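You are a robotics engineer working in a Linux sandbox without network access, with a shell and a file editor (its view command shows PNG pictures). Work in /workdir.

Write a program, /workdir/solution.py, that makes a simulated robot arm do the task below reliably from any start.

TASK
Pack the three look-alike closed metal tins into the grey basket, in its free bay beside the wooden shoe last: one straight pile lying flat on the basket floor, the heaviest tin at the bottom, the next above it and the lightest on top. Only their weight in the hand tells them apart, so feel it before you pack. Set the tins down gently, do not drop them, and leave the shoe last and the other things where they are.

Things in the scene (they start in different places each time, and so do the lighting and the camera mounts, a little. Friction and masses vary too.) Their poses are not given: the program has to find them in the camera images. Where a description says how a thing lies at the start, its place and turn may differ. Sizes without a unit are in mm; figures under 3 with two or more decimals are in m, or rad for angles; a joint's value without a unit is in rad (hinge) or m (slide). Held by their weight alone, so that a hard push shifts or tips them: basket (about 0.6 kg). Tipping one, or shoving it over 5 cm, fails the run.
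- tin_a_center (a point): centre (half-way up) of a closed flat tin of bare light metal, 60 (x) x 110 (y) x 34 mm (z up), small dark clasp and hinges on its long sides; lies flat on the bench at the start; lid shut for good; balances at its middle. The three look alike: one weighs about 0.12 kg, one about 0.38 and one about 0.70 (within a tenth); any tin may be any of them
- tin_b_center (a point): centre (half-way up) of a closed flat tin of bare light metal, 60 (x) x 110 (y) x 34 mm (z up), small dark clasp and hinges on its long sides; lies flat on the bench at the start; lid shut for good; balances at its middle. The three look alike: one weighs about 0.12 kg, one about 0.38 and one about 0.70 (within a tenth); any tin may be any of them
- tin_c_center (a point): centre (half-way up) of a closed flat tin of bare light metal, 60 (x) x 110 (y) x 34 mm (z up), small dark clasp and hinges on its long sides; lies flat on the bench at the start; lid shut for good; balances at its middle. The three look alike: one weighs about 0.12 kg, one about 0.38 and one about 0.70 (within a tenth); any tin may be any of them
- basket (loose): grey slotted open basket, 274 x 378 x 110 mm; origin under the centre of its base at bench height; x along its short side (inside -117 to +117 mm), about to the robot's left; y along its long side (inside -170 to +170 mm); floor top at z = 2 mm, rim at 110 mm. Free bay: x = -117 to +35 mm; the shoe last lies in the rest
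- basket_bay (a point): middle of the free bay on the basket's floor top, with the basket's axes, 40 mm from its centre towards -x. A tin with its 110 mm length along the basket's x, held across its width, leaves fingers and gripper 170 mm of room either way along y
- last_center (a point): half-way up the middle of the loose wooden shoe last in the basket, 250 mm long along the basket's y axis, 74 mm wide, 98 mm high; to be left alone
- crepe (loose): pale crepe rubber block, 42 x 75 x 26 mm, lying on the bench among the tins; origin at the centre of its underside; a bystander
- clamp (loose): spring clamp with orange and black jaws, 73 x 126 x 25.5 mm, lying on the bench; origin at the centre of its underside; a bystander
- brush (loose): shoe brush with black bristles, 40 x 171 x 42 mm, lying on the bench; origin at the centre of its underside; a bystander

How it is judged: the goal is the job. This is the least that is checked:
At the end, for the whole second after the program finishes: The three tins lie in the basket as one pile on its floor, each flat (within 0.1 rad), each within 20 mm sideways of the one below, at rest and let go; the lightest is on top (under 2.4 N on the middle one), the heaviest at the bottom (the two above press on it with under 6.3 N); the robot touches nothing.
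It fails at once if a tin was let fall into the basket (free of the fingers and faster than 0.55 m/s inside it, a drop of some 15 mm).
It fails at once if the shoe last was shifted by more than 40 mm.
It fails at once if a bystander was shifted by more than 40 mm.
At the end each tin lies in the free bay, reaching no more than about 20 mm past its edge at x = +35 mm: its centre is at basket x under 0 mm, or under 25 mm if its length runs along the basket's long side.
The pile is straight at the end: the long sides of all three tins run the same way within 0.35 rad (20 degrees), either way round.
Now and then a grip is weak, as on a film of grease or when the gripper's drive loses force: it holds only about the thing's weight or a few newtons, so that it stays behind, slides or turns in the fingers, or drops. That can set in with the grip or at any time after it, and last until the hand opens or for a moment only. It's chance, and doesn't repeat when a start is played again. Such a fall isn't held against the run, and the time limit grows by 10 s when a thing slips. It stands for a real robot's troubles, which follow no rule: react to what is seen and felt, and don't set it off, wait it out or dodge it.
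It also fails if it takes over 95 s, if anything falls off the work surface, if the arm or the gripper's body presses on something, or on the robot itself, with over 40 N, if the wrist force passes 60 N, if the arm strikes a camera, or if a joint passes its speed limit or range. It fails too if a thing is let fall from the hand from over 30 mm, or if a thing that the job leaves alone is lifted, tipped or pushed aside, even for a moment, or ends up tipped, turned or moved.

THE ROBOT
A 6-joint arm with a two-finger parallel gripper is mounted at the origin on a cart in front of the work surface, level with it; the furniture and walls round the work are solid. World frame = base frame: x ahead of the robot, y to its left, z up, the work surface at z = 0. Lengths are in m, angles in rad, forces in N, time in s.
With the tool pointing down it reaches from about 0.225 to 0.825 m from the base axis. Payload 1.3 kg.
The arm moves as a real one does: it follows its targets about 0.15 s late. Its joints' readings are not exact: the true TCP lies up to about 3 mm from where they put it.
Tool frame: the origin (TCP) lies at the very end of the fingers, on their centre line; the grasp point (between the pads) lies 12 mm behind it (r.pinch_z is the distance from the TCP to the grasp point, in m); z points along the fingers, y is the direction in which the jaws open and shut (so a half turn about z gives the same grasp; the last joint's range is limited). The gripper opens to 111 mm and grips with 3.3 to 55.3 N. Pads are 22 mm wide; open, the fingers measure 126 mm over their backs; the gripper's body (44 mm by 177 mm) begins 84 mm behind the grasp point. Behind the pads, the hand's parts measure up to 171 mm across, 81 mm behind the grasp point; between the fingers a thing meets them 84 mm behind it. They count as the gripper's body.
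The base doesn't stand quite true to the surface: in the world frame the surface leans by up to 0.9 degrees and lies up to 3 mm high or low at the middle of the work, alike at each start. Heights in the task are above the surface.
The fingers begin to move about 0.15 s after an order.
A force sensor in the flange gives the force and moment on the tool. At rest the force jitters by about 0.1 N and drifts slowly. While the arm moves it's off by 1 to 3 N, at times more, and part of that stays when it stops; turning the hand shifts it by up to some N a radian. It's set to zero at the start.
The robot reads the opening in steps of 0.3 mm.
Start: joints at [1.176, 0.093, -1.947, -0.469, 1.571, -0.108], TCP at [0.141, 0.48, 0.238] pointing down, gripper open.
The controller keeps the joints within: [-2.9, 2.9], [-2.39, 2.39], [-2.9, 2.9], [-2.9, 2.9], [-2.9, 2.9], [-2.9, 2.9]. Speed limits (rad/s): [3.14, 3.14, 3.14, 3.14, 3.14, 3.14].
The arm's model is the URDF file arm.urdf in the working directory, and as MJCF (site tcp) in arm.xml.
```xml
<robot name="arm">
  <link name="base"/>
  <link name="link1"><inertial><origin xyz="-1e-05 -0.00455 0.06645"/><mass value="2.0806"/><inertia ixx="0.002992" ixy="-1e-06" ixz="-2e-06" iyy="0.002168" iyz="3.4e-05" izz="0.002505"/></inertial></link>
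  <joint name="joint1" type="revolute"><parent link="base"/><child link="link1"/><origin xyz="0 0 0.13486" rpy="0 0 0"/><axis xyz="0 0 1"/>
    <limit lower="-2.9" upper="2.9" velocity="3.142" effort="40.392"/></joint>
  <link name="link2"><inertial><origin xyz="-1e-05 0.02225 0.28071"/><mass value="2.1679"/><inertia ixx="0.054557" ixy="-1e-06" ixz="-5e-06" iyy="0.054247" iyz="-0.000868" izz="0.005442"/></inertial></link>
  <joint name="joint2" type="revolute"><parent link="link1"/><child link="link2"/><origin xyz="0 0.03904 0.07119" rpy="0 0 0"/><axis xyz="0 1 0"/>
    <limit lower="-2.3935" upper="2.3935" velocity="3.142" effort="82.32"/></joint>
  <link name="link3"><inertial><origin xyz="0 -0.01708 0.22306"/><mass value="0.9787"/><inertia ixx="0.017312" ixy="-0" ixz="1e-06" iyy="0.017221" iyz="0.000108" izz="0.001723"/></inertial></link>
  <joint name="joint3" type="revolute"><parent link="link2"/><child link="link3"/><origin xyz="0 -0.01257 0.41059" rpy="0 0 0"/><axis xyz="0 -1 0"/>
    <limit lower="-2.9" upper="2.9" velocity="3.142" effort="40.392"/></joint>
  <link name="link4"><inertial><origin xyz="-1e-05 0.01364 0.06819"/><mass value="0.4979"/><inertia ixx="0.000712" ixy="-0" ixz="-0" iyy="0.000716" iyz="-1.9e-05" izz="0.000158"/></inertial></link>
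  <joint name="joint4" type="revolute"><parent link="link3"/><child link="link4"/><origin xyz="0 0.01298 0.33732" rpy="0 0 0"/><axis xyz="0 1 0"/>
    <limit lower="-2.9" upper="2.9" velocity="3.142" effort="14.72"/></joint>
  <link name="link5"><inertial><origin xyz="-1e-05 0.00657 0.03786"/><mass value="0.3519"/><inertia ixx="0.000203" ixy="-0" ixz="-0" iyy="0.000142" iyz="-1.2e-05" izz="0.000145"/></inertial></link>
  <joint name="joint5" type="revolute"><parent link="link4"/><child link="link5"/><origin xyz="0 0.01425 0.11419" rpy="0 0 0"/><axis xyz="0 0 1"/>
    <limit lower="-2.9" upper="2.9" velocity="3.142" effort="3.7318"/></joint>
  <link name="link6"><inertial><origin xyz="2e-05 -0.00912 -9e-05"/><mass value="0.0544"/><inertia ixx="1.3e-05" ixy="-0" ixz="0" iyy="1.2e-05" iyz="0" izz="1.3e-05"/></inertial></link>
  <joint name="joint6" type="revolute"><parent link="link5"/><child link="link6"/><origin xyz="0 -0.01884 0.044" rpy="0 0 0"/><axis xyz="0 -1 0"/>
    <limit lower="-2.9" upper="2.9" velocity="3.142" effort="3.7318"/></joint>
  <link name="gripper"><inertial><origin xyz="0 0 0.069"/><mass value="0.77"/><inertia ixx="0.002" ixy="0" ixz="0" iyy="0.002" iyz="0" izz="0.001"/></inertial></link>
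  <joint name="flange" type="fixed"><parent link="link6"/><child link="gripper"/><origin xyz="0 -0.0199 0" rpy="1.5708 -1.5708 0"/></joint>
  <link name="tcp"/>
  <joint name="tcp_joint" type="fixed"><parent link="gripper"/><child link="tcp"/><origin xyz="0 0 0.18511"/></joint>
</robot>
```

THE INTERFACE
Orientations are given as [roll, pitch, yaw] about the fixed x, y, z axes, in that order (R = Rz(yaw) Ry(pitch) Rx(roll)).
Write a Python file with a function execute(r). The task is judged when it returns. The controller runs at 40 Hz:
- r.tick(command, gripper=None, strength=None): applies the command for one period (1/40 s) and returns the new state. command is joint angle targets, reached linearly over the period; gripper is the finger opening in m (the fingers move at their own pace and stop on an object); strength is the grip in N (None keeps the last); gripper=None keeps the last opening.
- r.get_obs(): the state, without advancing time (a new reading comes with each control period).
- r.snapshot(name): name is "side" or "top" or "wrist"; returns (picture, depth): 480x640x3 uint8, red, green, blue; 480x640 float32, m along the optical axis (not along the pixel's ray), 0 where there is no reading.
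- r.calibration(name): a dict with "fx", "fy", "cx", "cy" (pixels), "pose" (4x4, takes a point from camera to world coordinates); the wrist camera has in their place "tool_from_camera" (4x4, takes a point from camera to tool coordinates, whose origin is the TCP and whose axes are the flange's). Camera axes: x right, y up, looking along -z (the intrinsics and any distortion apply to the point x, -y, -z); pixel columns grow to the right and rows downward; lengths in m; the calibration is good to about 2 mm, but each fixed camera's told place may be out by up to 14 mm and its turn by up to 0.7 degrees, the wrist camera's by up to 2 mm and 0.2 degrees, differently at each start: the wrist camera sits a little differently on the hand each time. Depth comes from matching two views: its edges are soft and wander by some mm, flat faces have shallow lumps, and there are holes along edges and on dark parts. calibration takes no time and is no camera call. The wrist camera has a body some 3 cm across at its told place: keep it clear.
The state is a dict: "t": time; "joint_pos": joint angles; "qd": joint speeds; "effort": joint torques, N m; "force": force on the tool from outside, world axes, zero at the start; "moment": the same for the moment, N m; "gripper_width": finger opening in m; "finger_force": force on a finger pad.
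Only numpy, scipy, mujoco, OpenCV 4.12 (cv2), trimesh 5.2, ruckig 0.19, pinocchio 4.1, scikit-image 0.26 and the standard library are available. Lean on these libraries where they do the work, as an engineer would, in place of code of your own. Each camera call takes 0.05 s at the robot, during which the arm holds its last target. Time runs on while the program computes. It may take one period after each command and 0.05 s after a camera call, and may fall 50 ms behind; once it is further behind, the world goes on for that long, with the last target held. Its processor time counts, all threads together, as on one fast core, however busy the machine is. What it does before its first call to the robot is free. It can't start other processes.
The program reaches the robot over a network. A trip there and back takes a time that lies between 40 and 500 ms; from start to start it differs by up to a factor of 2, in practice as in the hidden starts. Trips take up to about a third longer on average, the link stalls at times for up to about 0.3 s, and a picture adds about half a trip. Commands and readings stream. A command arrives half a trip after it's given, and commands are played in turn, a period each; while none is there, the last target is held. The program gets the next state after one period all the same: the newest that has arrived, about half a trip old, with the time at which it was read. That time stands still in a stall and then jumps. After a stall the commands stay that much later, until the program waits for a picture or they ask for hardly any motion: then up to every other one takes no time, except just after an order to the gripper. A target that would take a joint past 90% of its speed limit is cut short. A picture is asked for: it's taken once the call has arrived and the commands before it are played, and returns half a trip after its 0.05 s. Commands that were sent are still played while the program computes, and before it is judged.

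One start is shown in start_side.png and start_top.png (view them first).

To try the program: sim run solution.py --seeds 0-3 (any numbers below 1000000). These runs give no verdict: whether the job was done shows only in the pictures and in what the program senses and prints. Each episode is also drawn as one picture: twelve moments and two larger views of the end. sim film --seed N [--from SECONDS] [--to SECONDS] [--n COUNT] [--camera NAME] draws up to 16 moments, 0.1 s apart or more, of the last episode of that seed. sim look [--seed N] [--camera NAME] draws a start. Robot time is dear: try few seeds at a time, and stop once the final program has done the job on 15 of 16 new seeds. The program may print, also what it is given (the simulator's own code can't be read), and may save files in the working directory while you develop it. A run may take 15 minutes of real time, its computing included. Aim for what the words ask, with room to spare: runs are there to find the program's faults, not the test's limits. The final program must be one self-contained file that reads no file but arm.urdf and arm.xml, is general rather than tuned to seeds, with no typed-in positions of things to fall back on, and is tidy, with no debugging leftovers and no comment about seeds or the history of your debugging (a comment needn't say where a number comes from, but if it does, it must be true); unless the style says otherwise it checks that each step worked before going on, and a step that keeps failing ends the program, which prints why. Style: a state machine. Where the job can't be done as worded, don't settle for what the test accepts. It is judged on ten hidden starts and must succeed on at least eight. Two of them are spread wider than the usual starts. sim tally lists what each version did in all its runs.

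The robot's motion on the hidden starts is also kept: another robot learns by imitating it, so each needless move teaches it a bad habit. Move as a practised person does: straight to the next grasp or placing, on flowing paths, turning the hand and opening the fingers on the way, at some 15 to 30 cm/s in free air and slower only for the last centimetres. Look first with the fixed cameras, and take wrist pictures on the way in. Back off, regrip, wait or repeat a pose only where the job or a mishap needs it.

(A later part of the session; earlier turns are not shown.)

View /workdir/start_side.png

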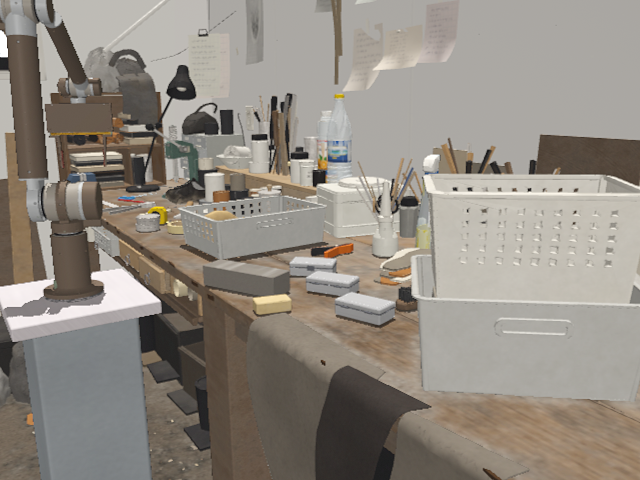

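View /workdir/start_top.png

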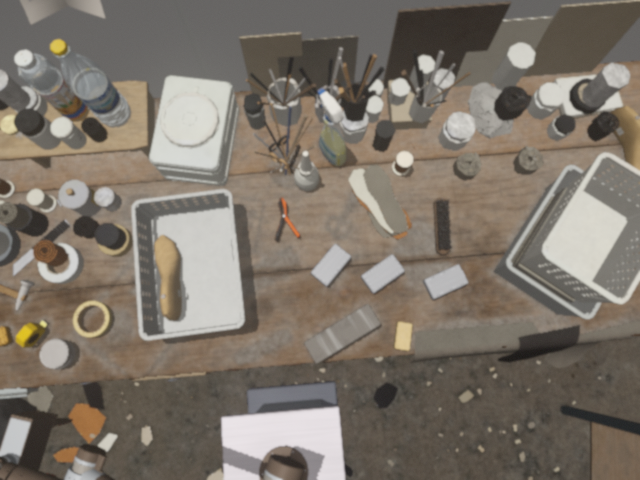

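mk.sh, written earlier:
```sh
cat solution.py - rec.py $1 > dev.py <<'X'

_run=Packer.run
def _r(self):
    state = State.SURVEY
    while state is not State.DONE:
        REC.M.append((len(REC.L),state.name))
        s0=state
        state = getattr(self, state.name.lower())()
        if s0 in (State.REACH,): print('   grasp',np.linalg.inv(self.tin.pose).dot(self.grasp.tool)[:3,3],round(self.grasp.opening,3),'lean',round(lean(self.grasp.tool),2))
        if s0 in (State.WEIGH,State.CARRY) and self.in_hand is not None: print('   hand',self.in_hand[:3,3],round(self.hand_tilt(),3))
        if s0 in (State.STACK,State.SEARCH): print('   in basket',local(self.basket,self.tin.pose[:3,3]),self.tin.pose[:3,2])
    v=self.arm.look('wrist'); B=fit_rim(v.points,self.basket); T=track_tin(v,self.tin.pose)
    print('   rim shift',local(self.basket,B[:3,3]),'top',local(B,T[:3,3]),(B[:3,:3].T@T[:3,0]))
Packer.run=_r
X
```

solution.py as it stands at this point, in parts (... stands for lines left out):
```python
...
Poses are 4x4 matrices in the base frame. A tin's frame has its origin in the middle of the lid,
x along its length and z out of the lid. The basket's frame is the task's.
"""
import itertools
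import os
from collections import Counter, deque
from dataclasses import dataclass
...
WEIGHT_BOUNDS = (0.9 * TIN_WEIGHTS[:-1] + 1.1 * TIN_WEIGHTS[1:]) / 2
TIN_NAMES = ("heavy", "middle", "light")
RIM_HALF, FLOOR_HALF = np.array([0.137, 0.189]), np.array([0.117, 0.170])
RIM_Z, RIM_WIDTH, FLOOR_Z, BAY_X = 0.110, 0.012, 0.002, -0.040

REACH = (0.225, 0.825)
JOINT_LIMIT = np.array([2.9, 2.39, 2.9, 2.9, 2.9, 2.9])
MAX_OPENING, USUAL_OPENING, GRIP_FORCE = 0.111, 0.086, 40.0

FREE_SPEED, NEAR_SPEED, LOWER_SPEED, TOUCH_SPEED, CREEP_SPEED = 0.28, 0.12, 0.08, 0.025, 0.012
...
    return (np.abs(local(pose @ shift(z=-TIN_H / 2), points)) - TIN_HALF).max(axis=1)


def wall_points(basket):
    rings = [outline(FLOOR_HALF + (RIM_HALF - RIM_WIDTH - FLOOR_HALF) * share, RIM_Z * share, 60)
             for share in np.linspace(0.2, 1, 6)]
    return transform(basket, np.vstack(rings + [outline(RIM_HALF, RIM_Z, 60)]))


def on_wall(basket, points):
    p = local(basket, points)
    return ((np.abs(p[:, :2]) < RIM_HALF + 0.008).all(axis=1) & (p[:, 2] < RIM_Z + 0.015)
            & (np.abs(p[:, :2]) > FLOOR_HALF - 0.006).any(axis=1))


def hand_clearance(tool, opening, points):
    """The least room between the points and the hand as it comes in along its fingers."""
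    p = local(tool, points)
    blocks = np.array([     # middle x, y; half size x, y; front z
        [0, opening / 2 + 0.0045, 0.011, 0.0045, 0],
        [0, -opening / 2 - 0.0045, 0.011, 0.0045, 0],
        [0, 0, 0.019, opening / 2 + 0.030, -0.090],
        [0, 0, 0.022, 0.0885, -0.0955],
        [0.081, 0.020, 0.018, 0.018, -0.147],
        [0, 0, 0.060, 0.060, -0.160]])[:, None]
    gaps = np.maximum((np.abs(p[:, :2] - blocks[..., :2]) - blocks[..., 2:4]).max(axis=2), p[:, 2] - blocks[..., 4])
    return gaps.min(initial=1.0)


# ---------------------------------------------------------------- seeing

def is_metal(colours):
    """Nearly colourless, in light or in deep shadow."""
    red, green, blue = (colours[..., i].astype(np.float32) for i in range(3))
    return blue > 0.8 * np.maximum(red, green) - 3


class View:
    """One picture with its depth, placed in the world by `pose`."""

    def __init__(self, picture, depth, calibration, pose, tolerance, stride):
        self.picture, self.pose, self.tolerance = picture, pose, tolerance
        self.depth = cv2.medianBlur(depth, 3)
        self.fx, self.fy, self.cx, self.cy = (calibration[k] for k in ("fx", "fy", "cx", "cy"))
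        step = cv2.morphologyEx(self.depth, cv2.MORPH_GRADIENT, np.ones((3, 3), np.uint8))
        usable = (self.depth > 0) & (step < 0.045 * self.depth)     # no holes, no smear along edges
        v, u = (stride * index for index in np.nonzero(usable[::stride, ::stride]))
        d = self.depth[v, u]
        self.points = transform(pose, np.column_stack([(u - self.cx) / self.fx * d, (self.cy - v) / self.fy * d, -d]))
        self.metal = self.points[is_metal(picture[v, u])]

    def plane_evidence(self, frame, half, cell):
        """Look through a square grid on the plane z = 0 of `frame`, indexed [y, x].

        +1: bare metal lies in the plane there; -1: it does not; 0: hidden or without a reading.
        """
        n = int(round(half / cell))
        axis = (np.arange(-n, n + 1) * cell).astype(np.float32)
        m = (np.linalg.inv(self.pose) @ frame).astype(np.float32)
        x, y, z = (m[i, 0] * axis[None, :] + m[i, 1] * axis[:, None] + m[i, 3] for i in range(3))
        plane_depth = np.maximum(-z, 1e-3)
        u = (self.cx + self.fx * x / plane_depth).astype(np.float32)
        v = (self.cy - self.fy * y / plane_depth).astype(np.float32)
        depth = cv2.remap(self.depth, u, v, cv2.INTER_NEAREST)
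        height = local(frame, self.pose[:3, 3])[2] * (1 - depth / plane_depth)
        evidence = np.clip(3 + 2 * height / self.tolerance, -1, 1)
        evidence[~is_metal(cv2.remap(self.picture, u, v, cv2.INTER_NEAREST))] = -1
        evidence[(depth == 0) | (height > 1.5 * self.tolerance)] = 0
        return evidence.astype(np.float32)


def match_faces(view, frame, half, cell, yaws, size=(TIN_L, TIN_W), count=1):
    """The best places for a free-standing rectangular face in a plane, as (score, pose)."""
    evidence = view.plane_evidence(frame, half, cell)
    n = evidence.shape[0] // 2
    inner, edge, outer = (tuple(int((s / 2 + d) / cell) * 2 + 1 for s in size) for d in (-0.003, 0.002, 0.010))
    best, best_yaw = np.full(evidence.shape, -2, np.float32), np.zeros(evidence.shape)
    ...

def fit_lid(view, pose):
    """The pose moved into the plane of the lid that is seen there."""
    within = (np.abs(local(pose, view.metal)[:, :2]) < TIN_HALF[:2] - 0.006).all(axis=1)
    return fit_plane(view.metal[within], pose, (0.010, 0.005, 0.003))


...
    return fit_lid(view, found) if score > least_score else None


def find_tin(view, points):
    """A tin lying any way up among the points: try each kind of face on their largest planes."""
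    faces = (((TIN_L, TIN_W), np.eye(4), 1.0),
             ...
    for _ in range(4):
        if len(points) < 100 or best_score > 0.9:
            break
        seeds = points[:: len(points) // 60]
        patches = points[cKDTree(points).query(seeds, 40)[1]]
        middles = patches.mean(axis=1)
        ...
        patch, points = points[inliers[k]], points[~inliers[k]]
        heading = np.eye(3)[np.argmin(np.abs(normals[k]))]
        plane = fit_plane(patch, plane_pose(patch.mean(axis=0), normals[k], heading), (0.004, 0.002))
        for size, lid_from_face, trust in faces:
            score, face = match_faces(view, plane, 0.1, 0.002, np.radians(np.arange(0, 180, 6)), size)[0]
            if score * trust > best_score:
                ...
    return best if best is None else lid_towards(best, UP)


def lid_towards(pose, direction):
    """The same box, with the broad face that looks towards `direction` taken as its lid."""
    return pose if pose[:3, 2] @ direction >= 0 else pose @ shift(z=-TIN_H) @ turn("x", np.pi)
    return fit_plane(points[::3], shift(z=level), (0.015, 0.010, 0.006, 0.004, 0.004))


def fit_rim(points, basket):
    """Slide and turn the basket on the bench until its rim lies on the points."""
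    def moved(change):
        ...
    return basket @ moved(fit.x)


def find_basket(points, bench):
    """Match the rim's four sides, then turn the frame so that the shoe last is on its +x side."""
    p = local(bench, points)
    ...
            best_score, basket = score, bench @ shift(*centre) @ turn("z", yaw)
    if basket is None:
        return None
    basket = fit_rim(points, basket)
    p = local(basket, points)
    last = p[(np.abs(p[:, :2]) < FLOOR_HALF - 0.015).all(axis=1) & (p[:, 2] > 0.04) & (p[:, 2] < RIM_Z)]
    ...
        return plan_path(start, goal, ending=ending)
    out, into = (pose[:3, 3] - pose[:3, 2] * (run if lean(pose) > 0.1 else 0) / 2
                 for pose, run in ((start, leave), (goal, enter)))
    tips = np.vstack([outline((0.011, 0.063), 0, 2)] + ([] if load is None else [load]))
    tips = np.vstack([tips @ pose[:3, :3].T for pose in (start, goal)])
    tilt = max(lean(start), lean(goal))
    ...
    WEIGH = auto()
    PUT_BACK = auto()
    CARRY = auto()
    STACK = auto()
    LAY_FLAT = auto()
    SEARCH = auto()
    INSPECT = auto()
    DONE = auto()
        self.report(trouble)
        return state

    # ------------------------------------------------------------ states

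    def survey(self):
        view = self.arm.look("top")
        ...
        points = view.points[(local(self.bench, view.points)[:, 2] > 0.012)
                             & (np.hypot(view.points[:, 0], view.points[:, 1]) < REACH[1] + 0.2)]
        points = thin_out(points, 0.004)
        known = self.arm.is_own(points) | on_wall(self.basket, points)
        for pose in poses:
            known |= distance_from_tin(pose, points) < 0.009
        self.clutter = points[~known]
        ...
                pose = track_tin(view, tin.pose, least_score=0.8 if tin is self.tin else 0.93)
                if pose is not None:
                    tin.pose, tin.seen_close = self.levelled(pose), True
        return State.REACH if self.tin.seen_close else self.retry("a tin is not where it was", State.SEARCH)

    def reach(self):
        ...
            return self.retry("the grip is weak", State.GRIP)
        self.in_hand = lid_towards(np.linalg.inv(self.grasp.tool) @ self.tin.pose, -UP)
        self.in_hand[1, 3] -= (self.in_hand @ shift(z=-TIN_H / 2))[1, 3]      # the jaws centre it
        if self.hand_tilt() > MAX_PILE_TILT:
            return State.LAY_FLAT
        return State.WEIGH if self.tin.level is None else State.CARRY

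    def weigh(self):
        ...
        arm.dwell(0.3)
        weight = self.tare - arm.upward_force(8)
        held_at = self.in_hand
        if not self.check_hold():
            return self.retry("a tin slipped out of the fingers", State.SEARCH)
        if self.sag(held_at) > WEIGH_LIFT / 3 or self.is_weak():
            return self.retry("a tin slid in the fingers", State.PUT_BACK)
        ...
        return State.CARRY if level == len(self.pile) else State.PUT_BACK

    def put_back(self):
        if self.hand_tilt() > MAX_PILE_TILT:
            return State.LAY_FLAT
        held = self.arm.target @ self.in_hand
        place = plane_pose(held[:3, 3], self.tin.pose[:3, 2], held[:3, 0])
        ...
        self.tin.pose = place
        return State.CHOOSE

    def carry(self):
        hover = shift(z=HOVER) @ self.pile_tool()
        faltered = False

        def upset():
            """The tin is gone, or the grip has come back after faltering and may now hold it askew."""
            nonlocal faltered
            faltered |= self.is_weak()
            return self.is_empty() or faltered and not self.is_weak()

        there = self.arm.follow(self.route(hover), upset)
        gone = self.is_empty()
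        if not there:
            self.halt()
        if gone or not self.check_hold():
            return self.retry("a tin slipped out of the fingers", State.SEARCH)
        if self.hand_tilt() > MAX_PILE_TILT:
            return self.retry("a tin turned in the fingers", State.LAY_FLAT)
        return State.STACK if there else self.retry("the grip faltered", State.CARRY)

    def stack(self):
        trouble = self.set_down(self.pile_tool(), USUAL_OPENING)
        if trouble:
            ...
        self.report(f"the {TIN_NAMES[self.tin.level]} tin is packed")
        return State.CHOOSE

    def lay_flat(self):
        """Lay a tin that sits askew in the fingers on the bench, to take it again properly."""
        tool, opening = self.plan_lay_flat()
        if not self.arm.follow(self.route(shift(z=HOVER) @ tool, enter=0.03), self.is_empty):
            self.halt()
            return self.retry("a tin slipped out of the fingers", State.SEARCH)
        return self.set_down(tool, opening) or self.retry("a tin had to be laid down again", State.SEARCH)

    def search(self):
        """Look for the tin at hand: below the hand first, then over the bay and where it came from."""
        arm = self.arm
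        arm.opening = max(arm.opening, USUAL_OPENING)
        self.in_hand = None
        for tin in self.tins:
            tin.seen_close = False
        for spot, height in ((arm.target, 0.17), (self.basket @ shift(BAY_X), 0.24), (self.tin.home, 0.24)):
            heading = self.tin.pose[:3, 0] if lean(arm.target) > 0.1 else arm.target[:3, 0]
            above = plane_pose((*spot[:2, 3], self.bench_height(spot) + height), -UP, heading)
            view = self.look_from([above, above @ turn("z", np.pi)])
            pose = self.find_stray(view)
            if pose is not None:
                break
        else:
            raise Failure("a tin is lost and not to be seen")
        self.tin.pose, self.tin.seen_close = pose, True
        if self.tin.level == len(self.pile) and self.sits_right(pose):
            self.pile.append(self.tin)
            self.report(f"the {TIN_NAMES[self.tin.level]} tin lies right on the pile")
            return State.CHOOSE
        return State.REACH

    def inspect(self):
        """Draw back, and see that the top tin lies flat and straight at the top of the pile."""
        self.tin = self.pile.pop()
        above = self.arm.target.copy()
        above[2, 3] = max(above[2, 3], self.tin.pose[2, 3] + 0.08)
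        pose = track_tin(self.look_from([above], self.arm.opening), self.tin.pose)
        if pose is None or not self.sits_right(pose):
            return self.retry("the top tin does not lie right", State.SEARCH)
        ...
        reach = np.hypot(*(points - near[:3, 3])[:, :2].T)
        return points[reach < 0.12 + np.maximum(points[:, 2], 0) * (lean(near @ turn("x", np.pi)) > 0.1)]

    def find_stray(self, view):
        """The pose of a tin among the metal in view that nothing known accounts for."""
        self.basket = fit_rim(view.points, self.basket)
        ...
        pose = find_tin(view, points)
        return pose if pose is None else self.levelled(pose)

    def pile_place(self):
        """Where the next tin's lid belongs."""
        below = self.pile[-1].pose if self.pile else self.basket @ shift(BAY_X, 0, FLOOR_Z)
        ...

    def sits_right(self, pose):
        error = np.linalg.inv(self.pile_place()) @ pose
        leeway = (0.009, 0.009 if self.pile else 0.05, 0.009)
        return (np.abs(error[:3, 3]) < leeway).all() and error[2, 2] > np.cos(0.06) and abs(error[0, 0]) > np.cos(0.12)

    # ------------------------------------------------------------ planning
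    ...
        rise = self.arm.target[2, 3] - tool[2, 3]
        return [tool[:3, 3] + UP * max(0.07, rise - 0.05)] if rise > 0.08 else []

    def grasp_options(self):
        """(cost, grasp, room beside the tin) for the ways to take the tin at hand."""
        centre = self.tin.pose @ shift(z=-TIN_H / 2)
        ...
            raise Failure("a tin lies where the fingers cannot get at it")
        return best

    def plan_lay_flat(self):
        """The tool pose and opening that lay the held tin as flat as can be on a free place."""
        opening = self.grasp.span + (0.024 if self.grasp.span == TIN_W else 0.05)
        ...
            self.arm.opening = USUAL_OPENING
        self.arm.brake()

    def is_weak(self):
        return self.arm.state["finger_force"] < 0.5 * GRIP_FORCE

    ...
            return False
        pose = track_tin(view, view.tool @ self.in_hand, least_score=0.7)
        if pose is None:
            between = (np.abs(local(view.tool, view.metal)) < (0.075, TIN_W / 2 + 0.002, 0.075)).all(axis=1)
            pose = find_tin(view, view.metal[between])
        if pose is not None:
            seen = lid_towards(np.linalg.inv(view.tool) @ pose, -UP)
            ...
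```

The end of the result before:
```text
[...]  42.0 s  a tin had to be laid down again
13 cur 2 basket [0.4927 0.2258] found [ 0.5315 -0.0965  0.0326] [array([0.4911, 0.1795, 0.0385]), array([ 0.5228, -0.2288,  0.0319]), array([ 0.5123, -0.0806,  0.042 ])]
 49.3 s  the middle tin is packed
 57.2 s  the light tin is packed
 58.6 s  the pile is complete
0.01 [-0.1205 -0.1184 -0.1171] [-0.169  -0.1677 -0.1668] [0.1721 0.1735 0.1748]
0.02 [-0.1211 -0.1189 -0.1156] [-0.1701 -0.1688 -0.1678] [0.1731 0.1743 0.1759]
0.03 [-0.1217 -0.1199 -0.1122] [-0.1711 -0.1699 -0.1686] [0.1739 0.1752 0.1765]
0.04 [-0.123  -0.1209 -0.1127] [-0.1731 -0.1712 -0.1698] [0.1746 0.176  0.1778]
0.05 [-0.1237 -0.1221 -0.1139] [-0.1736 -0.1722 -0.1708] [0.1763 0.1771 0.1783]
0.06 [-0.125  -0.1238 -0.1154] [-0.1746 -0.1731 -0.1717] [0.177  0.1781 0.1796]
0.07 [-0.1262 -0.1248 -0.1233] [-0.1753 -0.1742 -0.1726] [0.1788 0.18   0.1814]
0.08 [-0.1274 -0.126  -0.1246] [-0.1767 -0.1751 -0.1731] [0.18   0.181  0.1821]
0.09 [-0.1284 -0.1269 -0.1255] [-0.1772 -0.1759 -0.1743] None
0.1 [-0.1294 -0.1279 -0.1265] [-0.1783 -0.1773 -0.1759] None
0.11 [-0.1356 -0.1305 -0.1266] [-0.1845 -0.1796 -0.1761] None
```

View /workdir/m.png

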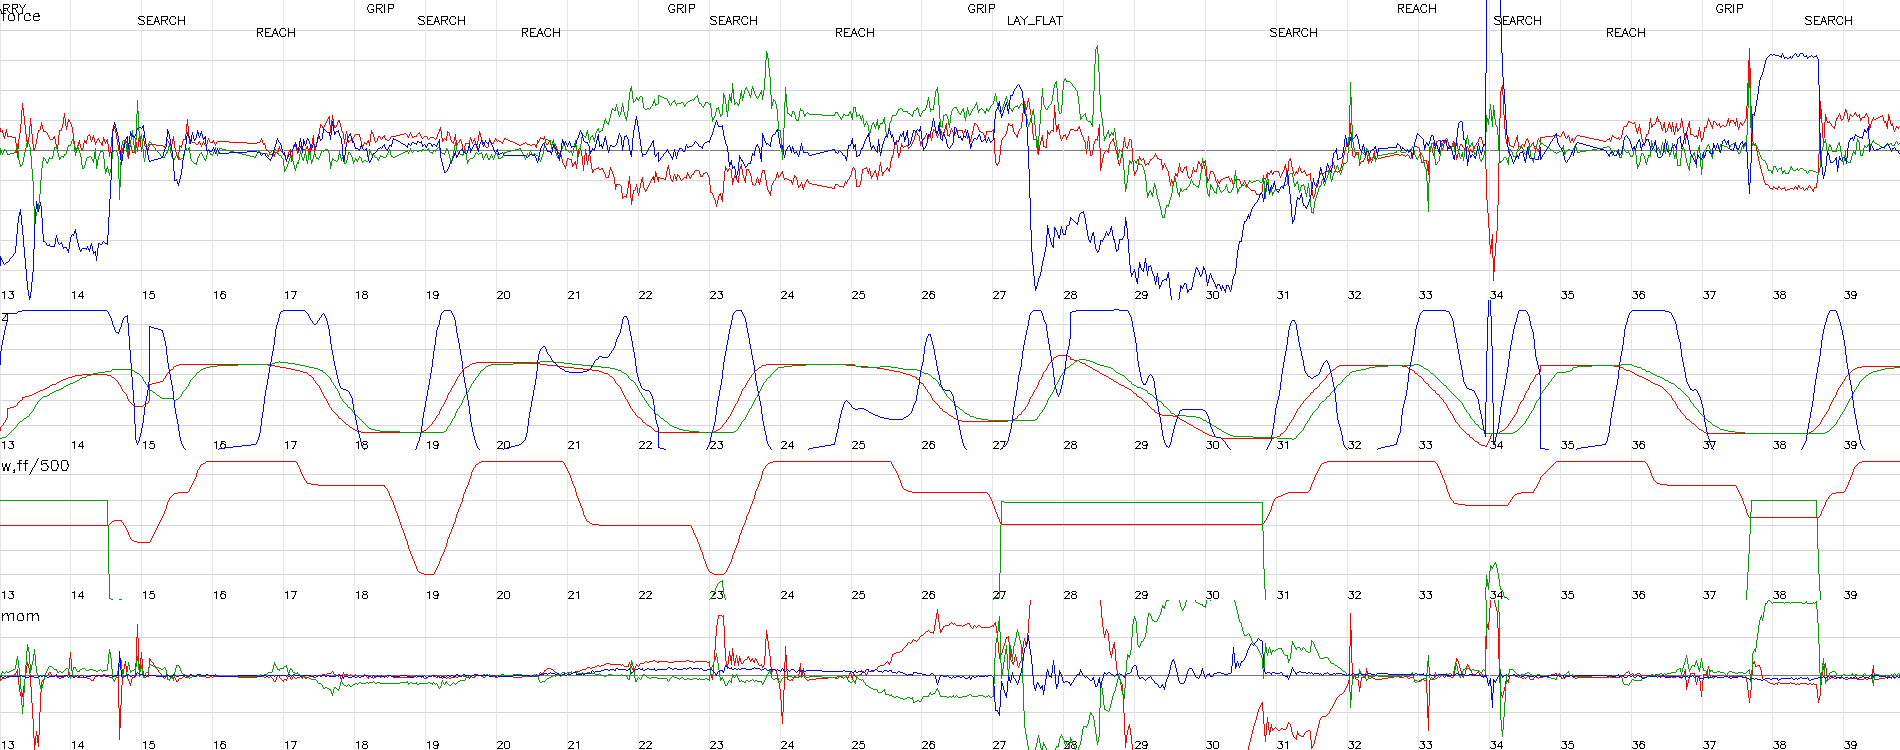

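```bash
cd /workdir; python3 - <<'E'
s=open('solution.py').read()
def rep(a,b):
    global s
    assert s.count(a)==1,(s.count(a),a)
    s=s.replace(a,b)
def span(a,b,new):
    global s
    assert s.count(a)==1,a
    i=s.index(a);j=s.index(b,i)
    s=s[:i]+new+s[j:]
rep("import itertools\n","import copy\nimport itertools\n")
rep("RIM_Z, RIM_WIDTH, FLOOR_Z, BAY_X = 0.110, 0.012, 0.002, -0.040","RIM_Z, RIM_WIDTH, WALL_SLOPE, FLOOR_Z, BAY_X = 0.110, 0.012, 0.1, 0.002, -0.040")
span("def wall_points","def hand_clearance",'''def wall_points(basket):
    rings = [outline(FLOOR_HALF + WALL_SLOPE * z, z, 60) for z in np.linspace(0.02, RIM_Z, 6)]
    return transform(basket, np.vstack(rings + [outline(RIM_HALF, RIM_Z, 60)]))


def outside_wall(p):
    """How far points in the basket's frame lie outside its wall or the middle of its rim."""
    half = np.where(p[:, 2:] > RIM_Z - 0.008, RIM_HALF - RIM_WIDTH / 2, FLOOR_HALF + WALL_SLOPE * p[:, 2:] + 0.001)
    return (np.abs(p[:, :2]) - half).max(axis=1)


def on_wall(basket, points, slack):
    p = local(basket, points)
    thickness = np.where(p[:, 2] > RIM_Z - 0.015, RIM_WIDTH / 2, 0)
    return (np.abs(outside_wall(p)) < slack + thickness) & (p[:, 2] < RIM_Z + slack)


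def under_points(tops, points):
    """Which of the points lie on or under the surface that `tops` sample."""
    cell, n = 0.004, 300

    def index(p):
        return tuple(np.clip(np.round(p[:, :2] / cell).astype(int) + n, 0, 2 * n).T)

    heights = np.full((2 * n + 1, 2 * n + 1), -1, np.float32)
    np.maximum.at(heights, index(tops), tops[:, 2].astype(np.float32))
    return points[:, 2] < cv2.dilate(heights, np.ones((5, 5)))[index(points)] + 0.008


def biggest_heaps(points):
    """The middles of the sizeable heaps among the points, biggest first."""
    cell, n = 0.005, 240
    image = np.zeros((2 * n + 1, 2 * n + 1), np.uint8)
    col, row = np.clip(np.round(points[:, :2] / cell).astype(int) + n, 0, 2 * n).T
    image[row, col] = 1
    _, _, stats, middles = cv2.connectedComponentsWithStats(cv2.morphologyEx(image, cv2.MORPH_OPEN, np.ones((2, 2))))
    areas = stats[1:, cv2.CC_STAT_AREA] * cell ** 2
    return [(middles[1 + k] - n) * cell for k in np.argsort(-areas) if areas[k] > 4e-4]


''')
span("class View:","    def plane_evidence",'''class View:
    """One picture with its depth, placed in the world by `pose`."""

    def __init__(self, picture, depth, calibration, pose, tolerance, stride):
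        self.pose, self.tolerance, self.stride = pose, tolerance, stride
        self.depth = cv2.medianBlur(depth, 3)
        self.fx, self.fy, self.cx, self.cy = (calibration[k] for k in ("fx", "fy", "cx", "cy"))
        step = cv2.morphologyEx(self.depth, cv2.MORPH_GRADIENT, np.ones((3, 3), np.uint8))
        usable = (self.depth > 0) & (step < 0.045 * self.depth)     # no holes, no smear along edges
        v, u = (stride * index for index in np.nonzero(usable[::stride, ::stride]))
        d = self.depth[v, u]
        self.points = transform(pose, np.column_stack([(u - self.cx) / self.fx * d, (self.cy - v) / self.fy * d, -d]))
        self.pixels = (v, u)
        self.metal_image = is_metal(picture).astype(np.uint8)
        self.metal = self.metal_image[self.pixels] > 0

    def only(self, keep):
        """The same view with nothing but the kept points counting as metal."""
        view = copy.copy(self)
        kept = np.zeros_like(self.metal_image)
        kept[self.pixels] = keep
        view.metal_image = self.metal_image & cv2.dilate(kept, np.ones((2 * self.stride + 1,) * 2))
        view.metal = self.metal & keep
        return view

    def shows_tin(self, pose):
        """Whether the lines of sight that would meet a tin there do end on its surface."""
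        centre = pose @ shift(z=-TIN_H / 2)
        eye = local(centre, self.pose[:3, 3])
        rays = local(centre, self.points) - eye + 1e-12
        crossings = (np.array([-1, 1])[:, None, None] * (TIN_HALF - 0.003) - eye) / rays
        entry = crossings.min(axis=0).max(axis=1)
        meets = entry < crossings.max(axis=0).min(axis=1)
        on_it = (np.abs(distance_from_tin(pose, self.points[meets])) < 0.004) & self.metal[meets]
        beyond = ~on_it & (entry[meets] < 1)
        return on_it.sum() > 0.6 * max(meets.sum(), 100) and beyond.sum() < 0.1 * meets.sum()

''')
rep("evidence[~is_metal(cv2.remap(self.picture, u, v, cv2.INTER_NEAREST))] = -1","evidence[cv2.remap(self.metal_image, u, v, cv2.INTER_NEAREST) == 0] = -1")
rep('''    within = (np.abs(local(pose, view.metal)[:, :2]) < TIN_HALF[:2] - 0.006).all(axis=1)
    return fit_plane(view.metal[within], pose,''','''    within = (np.abs(local(pose, view.points)[:, :2]) < TIN_HALF[:2] - 0.006).all(axis=1)
    return fit_plane(view.points[within & view.metal], pose,''')
span("def find_tin","        seeds = points",'''def find_tin(view, possible=lambda pose: True):
    """A tin lying any way up: try each kind of face on the largest planes of metal in view."""
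    on_edge = turn("x", np.pi / 2)
    faces = (((TIN_L, TIN_W), np.eye(4)),       # its size, and where the lid is from there
             ((TIN_L, TIN_H), shift(z=-TIN_W / 2) @ on_edge @ shift(z=TIN_H / 2)),
             ((TIN_W, TIN_H), shift(z=-TIN_L / 2) @ on_edge @ turn("z", np.pi / 2) @ shift(z=TIN_H / 2)))
    points = thin_out(view.points[view.metal], 0.003)
    best_score, best = 0.62, None
    for _ in range(5):
        if len(points) < 100 or best_score > 0.85:
            break
''')
span("        for size, lid_from_face, trust","def lid_towards",'''        for size, lid_from_face in faces:
            score, face = match_faces(view, plane, 0.1, 0.002, np.radians(np.arange(0, 180, 6)), size)[0]
            pose = lid_towards(face @ lid_from_face, UP)
            if score > best_score and possible(pose) and view.shows_tin(pose):
                best_score, best = score, pose
            if best_score > 0.85:
                break
    return best


''')
span("def fit_rim","def find_basket",'''def fit_walls(points, basket):
    """Slide and turn the basket on the bench until its upper walls and rim lie on the points."""
    def moved(change):
        return shift(change[0], change[1]) @ turn("z", change[2])

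    p = local(basket, points)
    p = thin_out(p[(p[:, 2] > 0.07) & (p[:, 2] < RIM_Z + 0.008) & (np.abs(outside_wall(p)) < 0.018)], 0.004)
    if len(p) < 150:
        return basket
    fit = least_squares(lambda change: np.append(outside_wall(local(moved(change), p)), 3 * change), np.zeros(3),
                        loss="soft_l1", f_scale=0.002)
    return basket @ moved(fit.x)


''')
rep("basket = fit_rim(points, basket)","basket = fit_walls(points, basket)")
rep("on_wall(self.basket, points)\n","on_wall(self.basket, points, 0.018)\n")
rep("    STACK = auto()\n","    STACK = auto()\n    CHECK_PILE = auto()\n")
rep('''        return State.REACH if self.tin.seen_close else self.retry("a tin is not where it was", State.SEARCH)''','''        return State.REACH if self.tin.seen_close else self.lose("a tin is not where it was")''')
s=s.replace('self.retry("a tin slipped out of the fingers", State.SEARCH)','self.lose("a tin slipped out of the fingers", SPOT)')
rep('''    # ------------------------------------------------------------ states
''','''    def lose(self, trouble, hand=None):
        """The tin at hand is astray, below `hand` if that is given. What is found will be weighed anew."""
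        if hand is not None:
            self.tin.pose = self.bench @ shift(*local(self.bench, hand[:3, 3])[:2], TIN_H)
        self.tin.level = None
        return self.retry(trouble, State.SEARCH)

    # ------------------------------------------------------------ states
''')
rep('''        if not self.check_hold():
            return self.lose("a tin slipped out of the fingers", SPOT)''','''        if not self.check_hold():
            return self.lose("a tin slipped out of the fingers")''')
rep('''        if self.hand_tilt() > MAX_PILE_TILT:
            return State.LAY_FLAT
        held =''','''        in_basket = outside_wall(local(self.basket, self.tin.pose[None, :3, 3]))[0] < 0
        if self.hand_tilt() > MAX_PILE_TILT or in_basket and self.tin.level is not None:
            return State.LAY_FLAT
        held =''')
span("    def carry(self):","    def stack(self):",'''    def carry(self):
        if self.pile and not self.pile[-1].seen_close:
            return State.CHECK_PILE
        return self.carry_to(shift(z=HOVER) @ self.pile_tool()) or State.STACK

    def check_pile(self):
        """After a fall near the pile, look past the held tin to see that the top one still lies right."""
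        aside = self.basket[:3, 1] * np.sign(local(self.basket, self.arm.target[:3, 3])[1] + 1e-9)
        trouble = self.carry_to(shift(*(0.09 * aside + 0.1 * UP)) @ self.pile_tool())
        if trouble:
            return trouble
        self.arm.wait(lambda: self.arm.arrived(0.003))
        top = self.pile.pop()
        pose = track_tin(self.arm.look("wrist"), top.pose, span=0.03, least_score=0.65)
        if pose is None or not self.sits_right(self.levelled(pose)):
            return self.retry("the pile has been knocked", State.LAY_FLAT)
        top.pose, top.seen_close = self.levelled(pose), True
        self.pile.append(top)
        return State.CARRY

''')
span("    def lay_flat(self):","    def inspect(self):",'''    def lay_flat(self):
        """Lay the held tin on a free place on the bench, to take it again properly."""
        tool, opening = self.plan_lay_flat()
        if not self.arm.follow(self.route(shift(z=HOVER) @ tool, enter=0.03), self.is_empty):
            hand = self.arm.pose
            self.halt()
            return self.lose("a tin slipped out of the fingers", hand)
        return self.set_down(tool, opening) or self.retry("a tin was laid down on the bench", State.SEARCH)

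    def search(self):
        """Look for the tin at hand where it should be, then wherever something unknown shows."""
        arm = self.arm
        arm.opening, self.in_hand = max(arm.opening, USUAL_OPENING), None
        spots = [self.tin.pose[:2, 3], (self.basket @ shift(BAY_X))[:2, 3], self.tin.home[:2, 3]]
        for tin in self.tins:
            tin.seen_close &= np.linalg.norm(tin.pose[:2, 3] - spots[0]) > 0.25
        visited = []
        while spots and len(visited) < MAX_TRIES:
            spot = shift(*spots[0], 0)
            above = plane_pose((*spots[0], self.bench_height(spot) + 0.2), -UP, arm.target[:3, 0])
            view = self.look_from([above @ turn("z", yaw) @ shift(x=-0.04) for yaw in (0, np.pi / 2, -np.pi / 2)])
            leads = self.account_for(view)
            if self.tin.seen_close:
                break
            visited.append(spots[0])
            spots = [p for p in leads + spots if in_reach(p) and cdist([p], visited).min() > 0.04]
        else:
            raise Failure("a tin is lost and not to be seen")
        if self.sits_right(self.tin.pose) and all(t.level != len(self.pile) for t in self.tins if t is not self.tin):
            self.tin.level = len(self.pile)     # no other is ever carried into the basket
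            self.pile.append(self.tin)
            self.report(f"the {TIN_NAMES[self.tin.level]} tin lies right on the pile")
            return State.CHOOSE
        knocked = any(t.level == len(self.pile) for t in self.tins if t is not self.tin)
        return State.CHOOSE if knocked else State.REACH

''')
span("    def find_stray","    def pile_place",'''    def account_for(self, view):
        """Match the tins to what a wrist picture shows; returns the places of what is left over."""
        def apart_from(tins):
            return np.all([distance_from_tin(tin.pose, view.points) > 0.005 for tin in tins] + [novel], axis=0)

        def possible(pose):
            return local(self.bench, tin_points(pose))[:, 2].min() > -0.007

        self.basket = fit_walls(view.points, self.basket)
        novel = ((local(self.bench, view.points)[:, 2] > 0.008) & (local(view.tool, view.points)[:, 2] > 0.02)
                 & ~on_wall(self.basket, view.points, 0.006) & ~under_points(self.clutter, view.points))
        others = [tin for tin in self.tins if tin is not self.tin and tin not in self.pile[:-1]]
        for tin in others:
            pose = track_tin(view, tin.pose, span=0.012, least_score=0.9)
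            if pose is not None and distance(pose, tin.pose) < 0.008:
                tin.pose, tin.seen_close = self.levelled(pose), True
        self.tin.seen_close = False
        while not self.tin.seen_close:
            placed = [tin for tin in self.tins if tin.seen_close or tin in self.pile]
            pose = find_tin(view.only(apart_from(placed)), possible)
            if pose is None:
                break
            nudged = [tin for tin in others if tin not in placed and distance(pose, tin.pose) < 0.035
                      and abs(pose[2, 3] - tin.pose[2, 3]) < TIN_H / 2]
            tin = nudged[0] if nudged else self.tin
            if nudged and distance(pose, tin.pose) > 0.008:
                tin.level = None
            tin.pose, tin.seen_close = self.levelled(pose), True
        return biggest_heaps(view.points[apart_from([tin for tin in self.tins if tin is not self.tin]) & view.metal])

''')
rep('''        leeway = (0.009, 0.009 if self.pile else 0.05, 0.009)
        return (np.abs(error[:3, 3]) < leeway).all() and error[2, 2] > np.cos(0.06) and abs(error[0, 0]) > np.cos(0.12)''','''        leeway, twist = ((0.010, 0.010, 0.009), 0.12) if self.pile else ((0.014, 0.05, 0.009), 0.2)
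        return (np.abs(error[:3, 3]) < leeway).all() and error[2, 2] > np.cos(0.06) and abs(error[0, 0]) > np.cos(twist)''')
rep('''    def is_weak(self):''','''    def carry_to(self, tool):
        """Carry the held tin and check how it sits on arrival; returns a state only on trouble."""
        faltered = False

        def upset():
            """The tin is gone, or the grip has come back after faltering and may now hold it askew."""
            nonlocal faltered
            faltered |= self.is_weak()
            return self.is_empty() or faltered and not self.is_weak()

        there = self.arm.follow(self.route(tool), upset)
        gone, hand = self.is_empty(), self.arm.pose
        if not there:
            self.halt()
        if gone or not self.check_hold():
            return self.lose("a tin slipped out of the fingers", hand)
        if self.hand_tilt() > MAX_PILE_TILT:
            return self.retry("a tin turned in the fingers", State.LAY_FLAT)
        return None if there else self.retry("the grip faltered", State.CARRY)

    def is_weak(self):''')
rep('''            between = (np.abs(local(view.tool, view.metal)) < (0.075, TIN_W / 2 + 0.002, 0.075)).all(axis=1)
            pose = find_tin(view, view.metal[between])''','''            pose = find_tin(view.only((np.abs(local(view.tool, view.points)) < (0.075, TIN_W / 2 + 0.002, 0.075)).all(axis=1)))''')
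rep('self.lose("a tin slipped out of the fingers", SPOT)','self.lose("a tin slipped out of the fingers", arm.pose)')
span("    def grasp_options","    def plan_lay_flat",'''    def grasp_axes(self):
        """(cost, tool pose at the tin's middle, span) for the directions from which it can be taken."""
        centre = self.tin.pose @ shift(z=-TIN_H / 2)
        _, width, normal = centre[:3, :3].T
        for jaws, span in ((width, TIN_W), (normal, TIN_H)):
            if abs(jaws[2]) > 0.72:
                continue
            down = unit(jaws * jaws[2] - UP)
            directions = [-normal] if span == TIN_W and normal[2] > np.cos(0.6) else []
            if normal[2] < np.cos(0.1):
                directions += [down * np.cos(a) + np.cross(jaws, down) * np.sin(a) for a in np.linspace(-0.6, 0.6, 7)]
            for direction, flip in itertools.product(directions, (1, -1)):
                axes = plane_pose(centre[:3, 3], direction, np.cross(flip * jaws, direction))
                askew = np.arccos(min(abs(direction @ normal), 1))      # to be undone on the bench
                cost = (0.0006 * np.linalg.norm(turn_between(self.arm.target, axes)) + 0.004 * askew
                        + 0.002 * (askew > MAX_PILE_TILT - 0.03) + 0.003 * lean(axes) * (span == TIN_H))
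                if self.arm.can_reach(axes):
                    yield cost, axes, span

    def plan_grasp(self):
        """The most natural grasp that leaves room round the hand; costs are in metres of lost room."""
        options = []
        for base, axes, span in self.grasp_axes():
            depths = (0.009, 0.002, -0.005) if span == TIN_W else (-0.012,)
            for depth, along, aside, gap in itertools.product(
                    depths, (0, 0.008, -0.008, 0.016, -0.016), (0, 0.004, -0.004, 0.01, -0.01, 0.016, -0.016),
                    (0.013, 0.008, 0.005, 0.003)):
                cost = base + 0.1 * (depths[0] - depth) + 0.15 * (abs(along) + abs(aside)) + 0.03 * (0.013 - gap)
                if span + 2 * (gap + abs(aside)) <= MAX_OPENING:
                    options.append((cost, axes, span, depth, along, aside, gap))
        obstacles = self.obstacles(self.tin.pose)
        best_cost, best, best_room = np.inf, None, 0.0
        for cost, axes, span, depth, along, aside, gap in sorted(options, key=lambda option: option[0]):
            if cost + max(GRASP_MARGIN - gap, 0) >= best_cost:
                continue
            tool = shift(*self.tin.pose[:3, 0] * along) @ axes @ shift(0, aside, depth)
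            opening = span + 2 * (gap + abs(aside))
            tips = local(self.bench, transform(tool, FINGERTIP_CORNERS * (1, opening / 2 + 0.008, 1)))[:, 2].min()
            room = min(hand_clearance(tool, opening, obstacles), gap, tips + 0.002, GRASP_MARGIN)
            if cost + GRASP_MARGIN - room < best_cost:
                best_cost, best, best_room = cost + GRASP_MARGIN - room, Grasp(tool, opening, span), room
        if best is None or best_room < -0.004:
            raise Failure("a tin lies where the fingers cannot get at it")
        return best

''')
rep("MAX_OPENING, USUAL","FINGERTIP_CORNERS = np.array(list(itertools.product((-0.011, 0.011), (-1, 1), (0,))))     # y in half widths\nMAX_OPENING, USUAL")
rep("outline((0.011, 0.063), 0, 2)","FINGERTIP_CORNERS * (1, 0.063, 1)")
open('solution.py','w').write(s)
E
sed -i 's/fit_rim/fit_walls/' mk.sh
cat > t2.py <<'E'
import pickle,time,numpy as np
from solution import *
np.set_printoptions(precision=4,suppress=True,linewidth=170)
class Dm:
    def get_obs(s): return s.o
for c in pickle.load(open('cases.pkl','rb')):
    s=c['snap'];d=Dm();d.o=s[5];P=Packer(d)
    P.bench,P.basket,P.clutter=c['bench'],c['basket'],c['clutter']
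    P.tins=[Tin(p,h,False,l) for p,h,l in c['tins']];P.tin=P.tins[c['cur']];P.pile=[P.tins[i] for i in c['pile']]
    v=View(*s[2],s[3],c['tool']@s[3]['tool_from_camera'],.004,3);v.tool=c['tool']
    t=time.time();leads=P.account_for(v);t1=time.time()
    print(c['name'],'%.2f'%(t1-t),P.basket[:2,3],[(t.seen_close,t.level) for t in P.tins],(P.tin.pose[:3,3],P.tin.pose[:3,2]) if P.tin.seen_close else None,leads)
    if P.tin.seen_close:
        g=P.plan_grasp();print('    ',g.opening,g.span,lean(g.tool),time.time()-t1)
E
OMP_NUM_THREADS=1 python3 t2.py
```

```text
('221998998', 5) 0.23 [0.537  0.2319] [(False, 0), (False, None), (False, 1)] None []
('221998998', 6) 0.10 [0.5378 0.2302] [(False, 0), (False, None), (False, 1)] None []
('221998998', 7) 0.22 [0.5346 0.2316] [(True, 0), (False, None), (True, 1)] (array([0.4874, 0.0221, 0.0558]), array([-0.2936, -0.9552,  0.0381])) [array([0.4966, 0.0477])]
     0.086 0.06 0.6000142993627303 0.05184745788574219
('221998998', 8) 0.07 [0.5341 0.2314] [(True, 0), (False, None), (True, 1)] (array([ 0.612 , -0.2243,  0.0329]), array([-0.0145, -0.0063,  0.9999])) [array([ 0.6174, -0.219 ])]
     0.086 0.06 0.015816527834208133 0.006963491439819336
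('221998998', 9) 0.06 [0.5341 0.2314] [(True, 0), (False, None), (True, 1)] (array([ 0.6111, -0.2209,  0.0324]), array([-0.0145, -0.0063,  0.9999])) [array([ 0.6108, -0.2204])]
     0.086 0.06 0.015816527834208133 0.0061070919036865234
('221998998', 10) 0.09 [0.5341 0.2314] [(False, 0), (False, None), (True, 1)] None []
('222022922', 7) 0.41 [0.4936 0.2193] [(False, 0), (False, 2), (True, None)] None [array([0.4474, 0.0397]), array([0.525 , 0.1075])]
('222022922', 10) 0.06 [0.4923 0.2213] [(False, 0), (False, 2), (True, 1)] (array([0.452 , 0.0438, 0.0335]), array([-0.0101, -0.0087,  0.9999])) [array([0.4575, 0.0507])]
     0.06999999999999999 0.06 0.013346817778419508 0.07303500175476074
('222022922', 12) 0.09 [0.4941 0.2235] [(False, 0), (False, 2), (True, 1)] (array([0.4875, 0.1708, 0.0661]), array([ 0.8682, -0.4959,  0.0184])) [array([0.4775, 0.185 ])]
     0.06 0.034 0.018404646889305865 0.025185823440551758
('222022922', 13) 0.06 [0.4927 0.2258] [(False, 0), (False, 2), (True, 1)] (array([ 0.5314, -0.0965,  0.0326]), array([-0.0101, -0.0087,  0.9999])) [array([ 0.5373, -0.0904])]
     0.086 0.06 0.013346817778419508 0.005678653717041016
```

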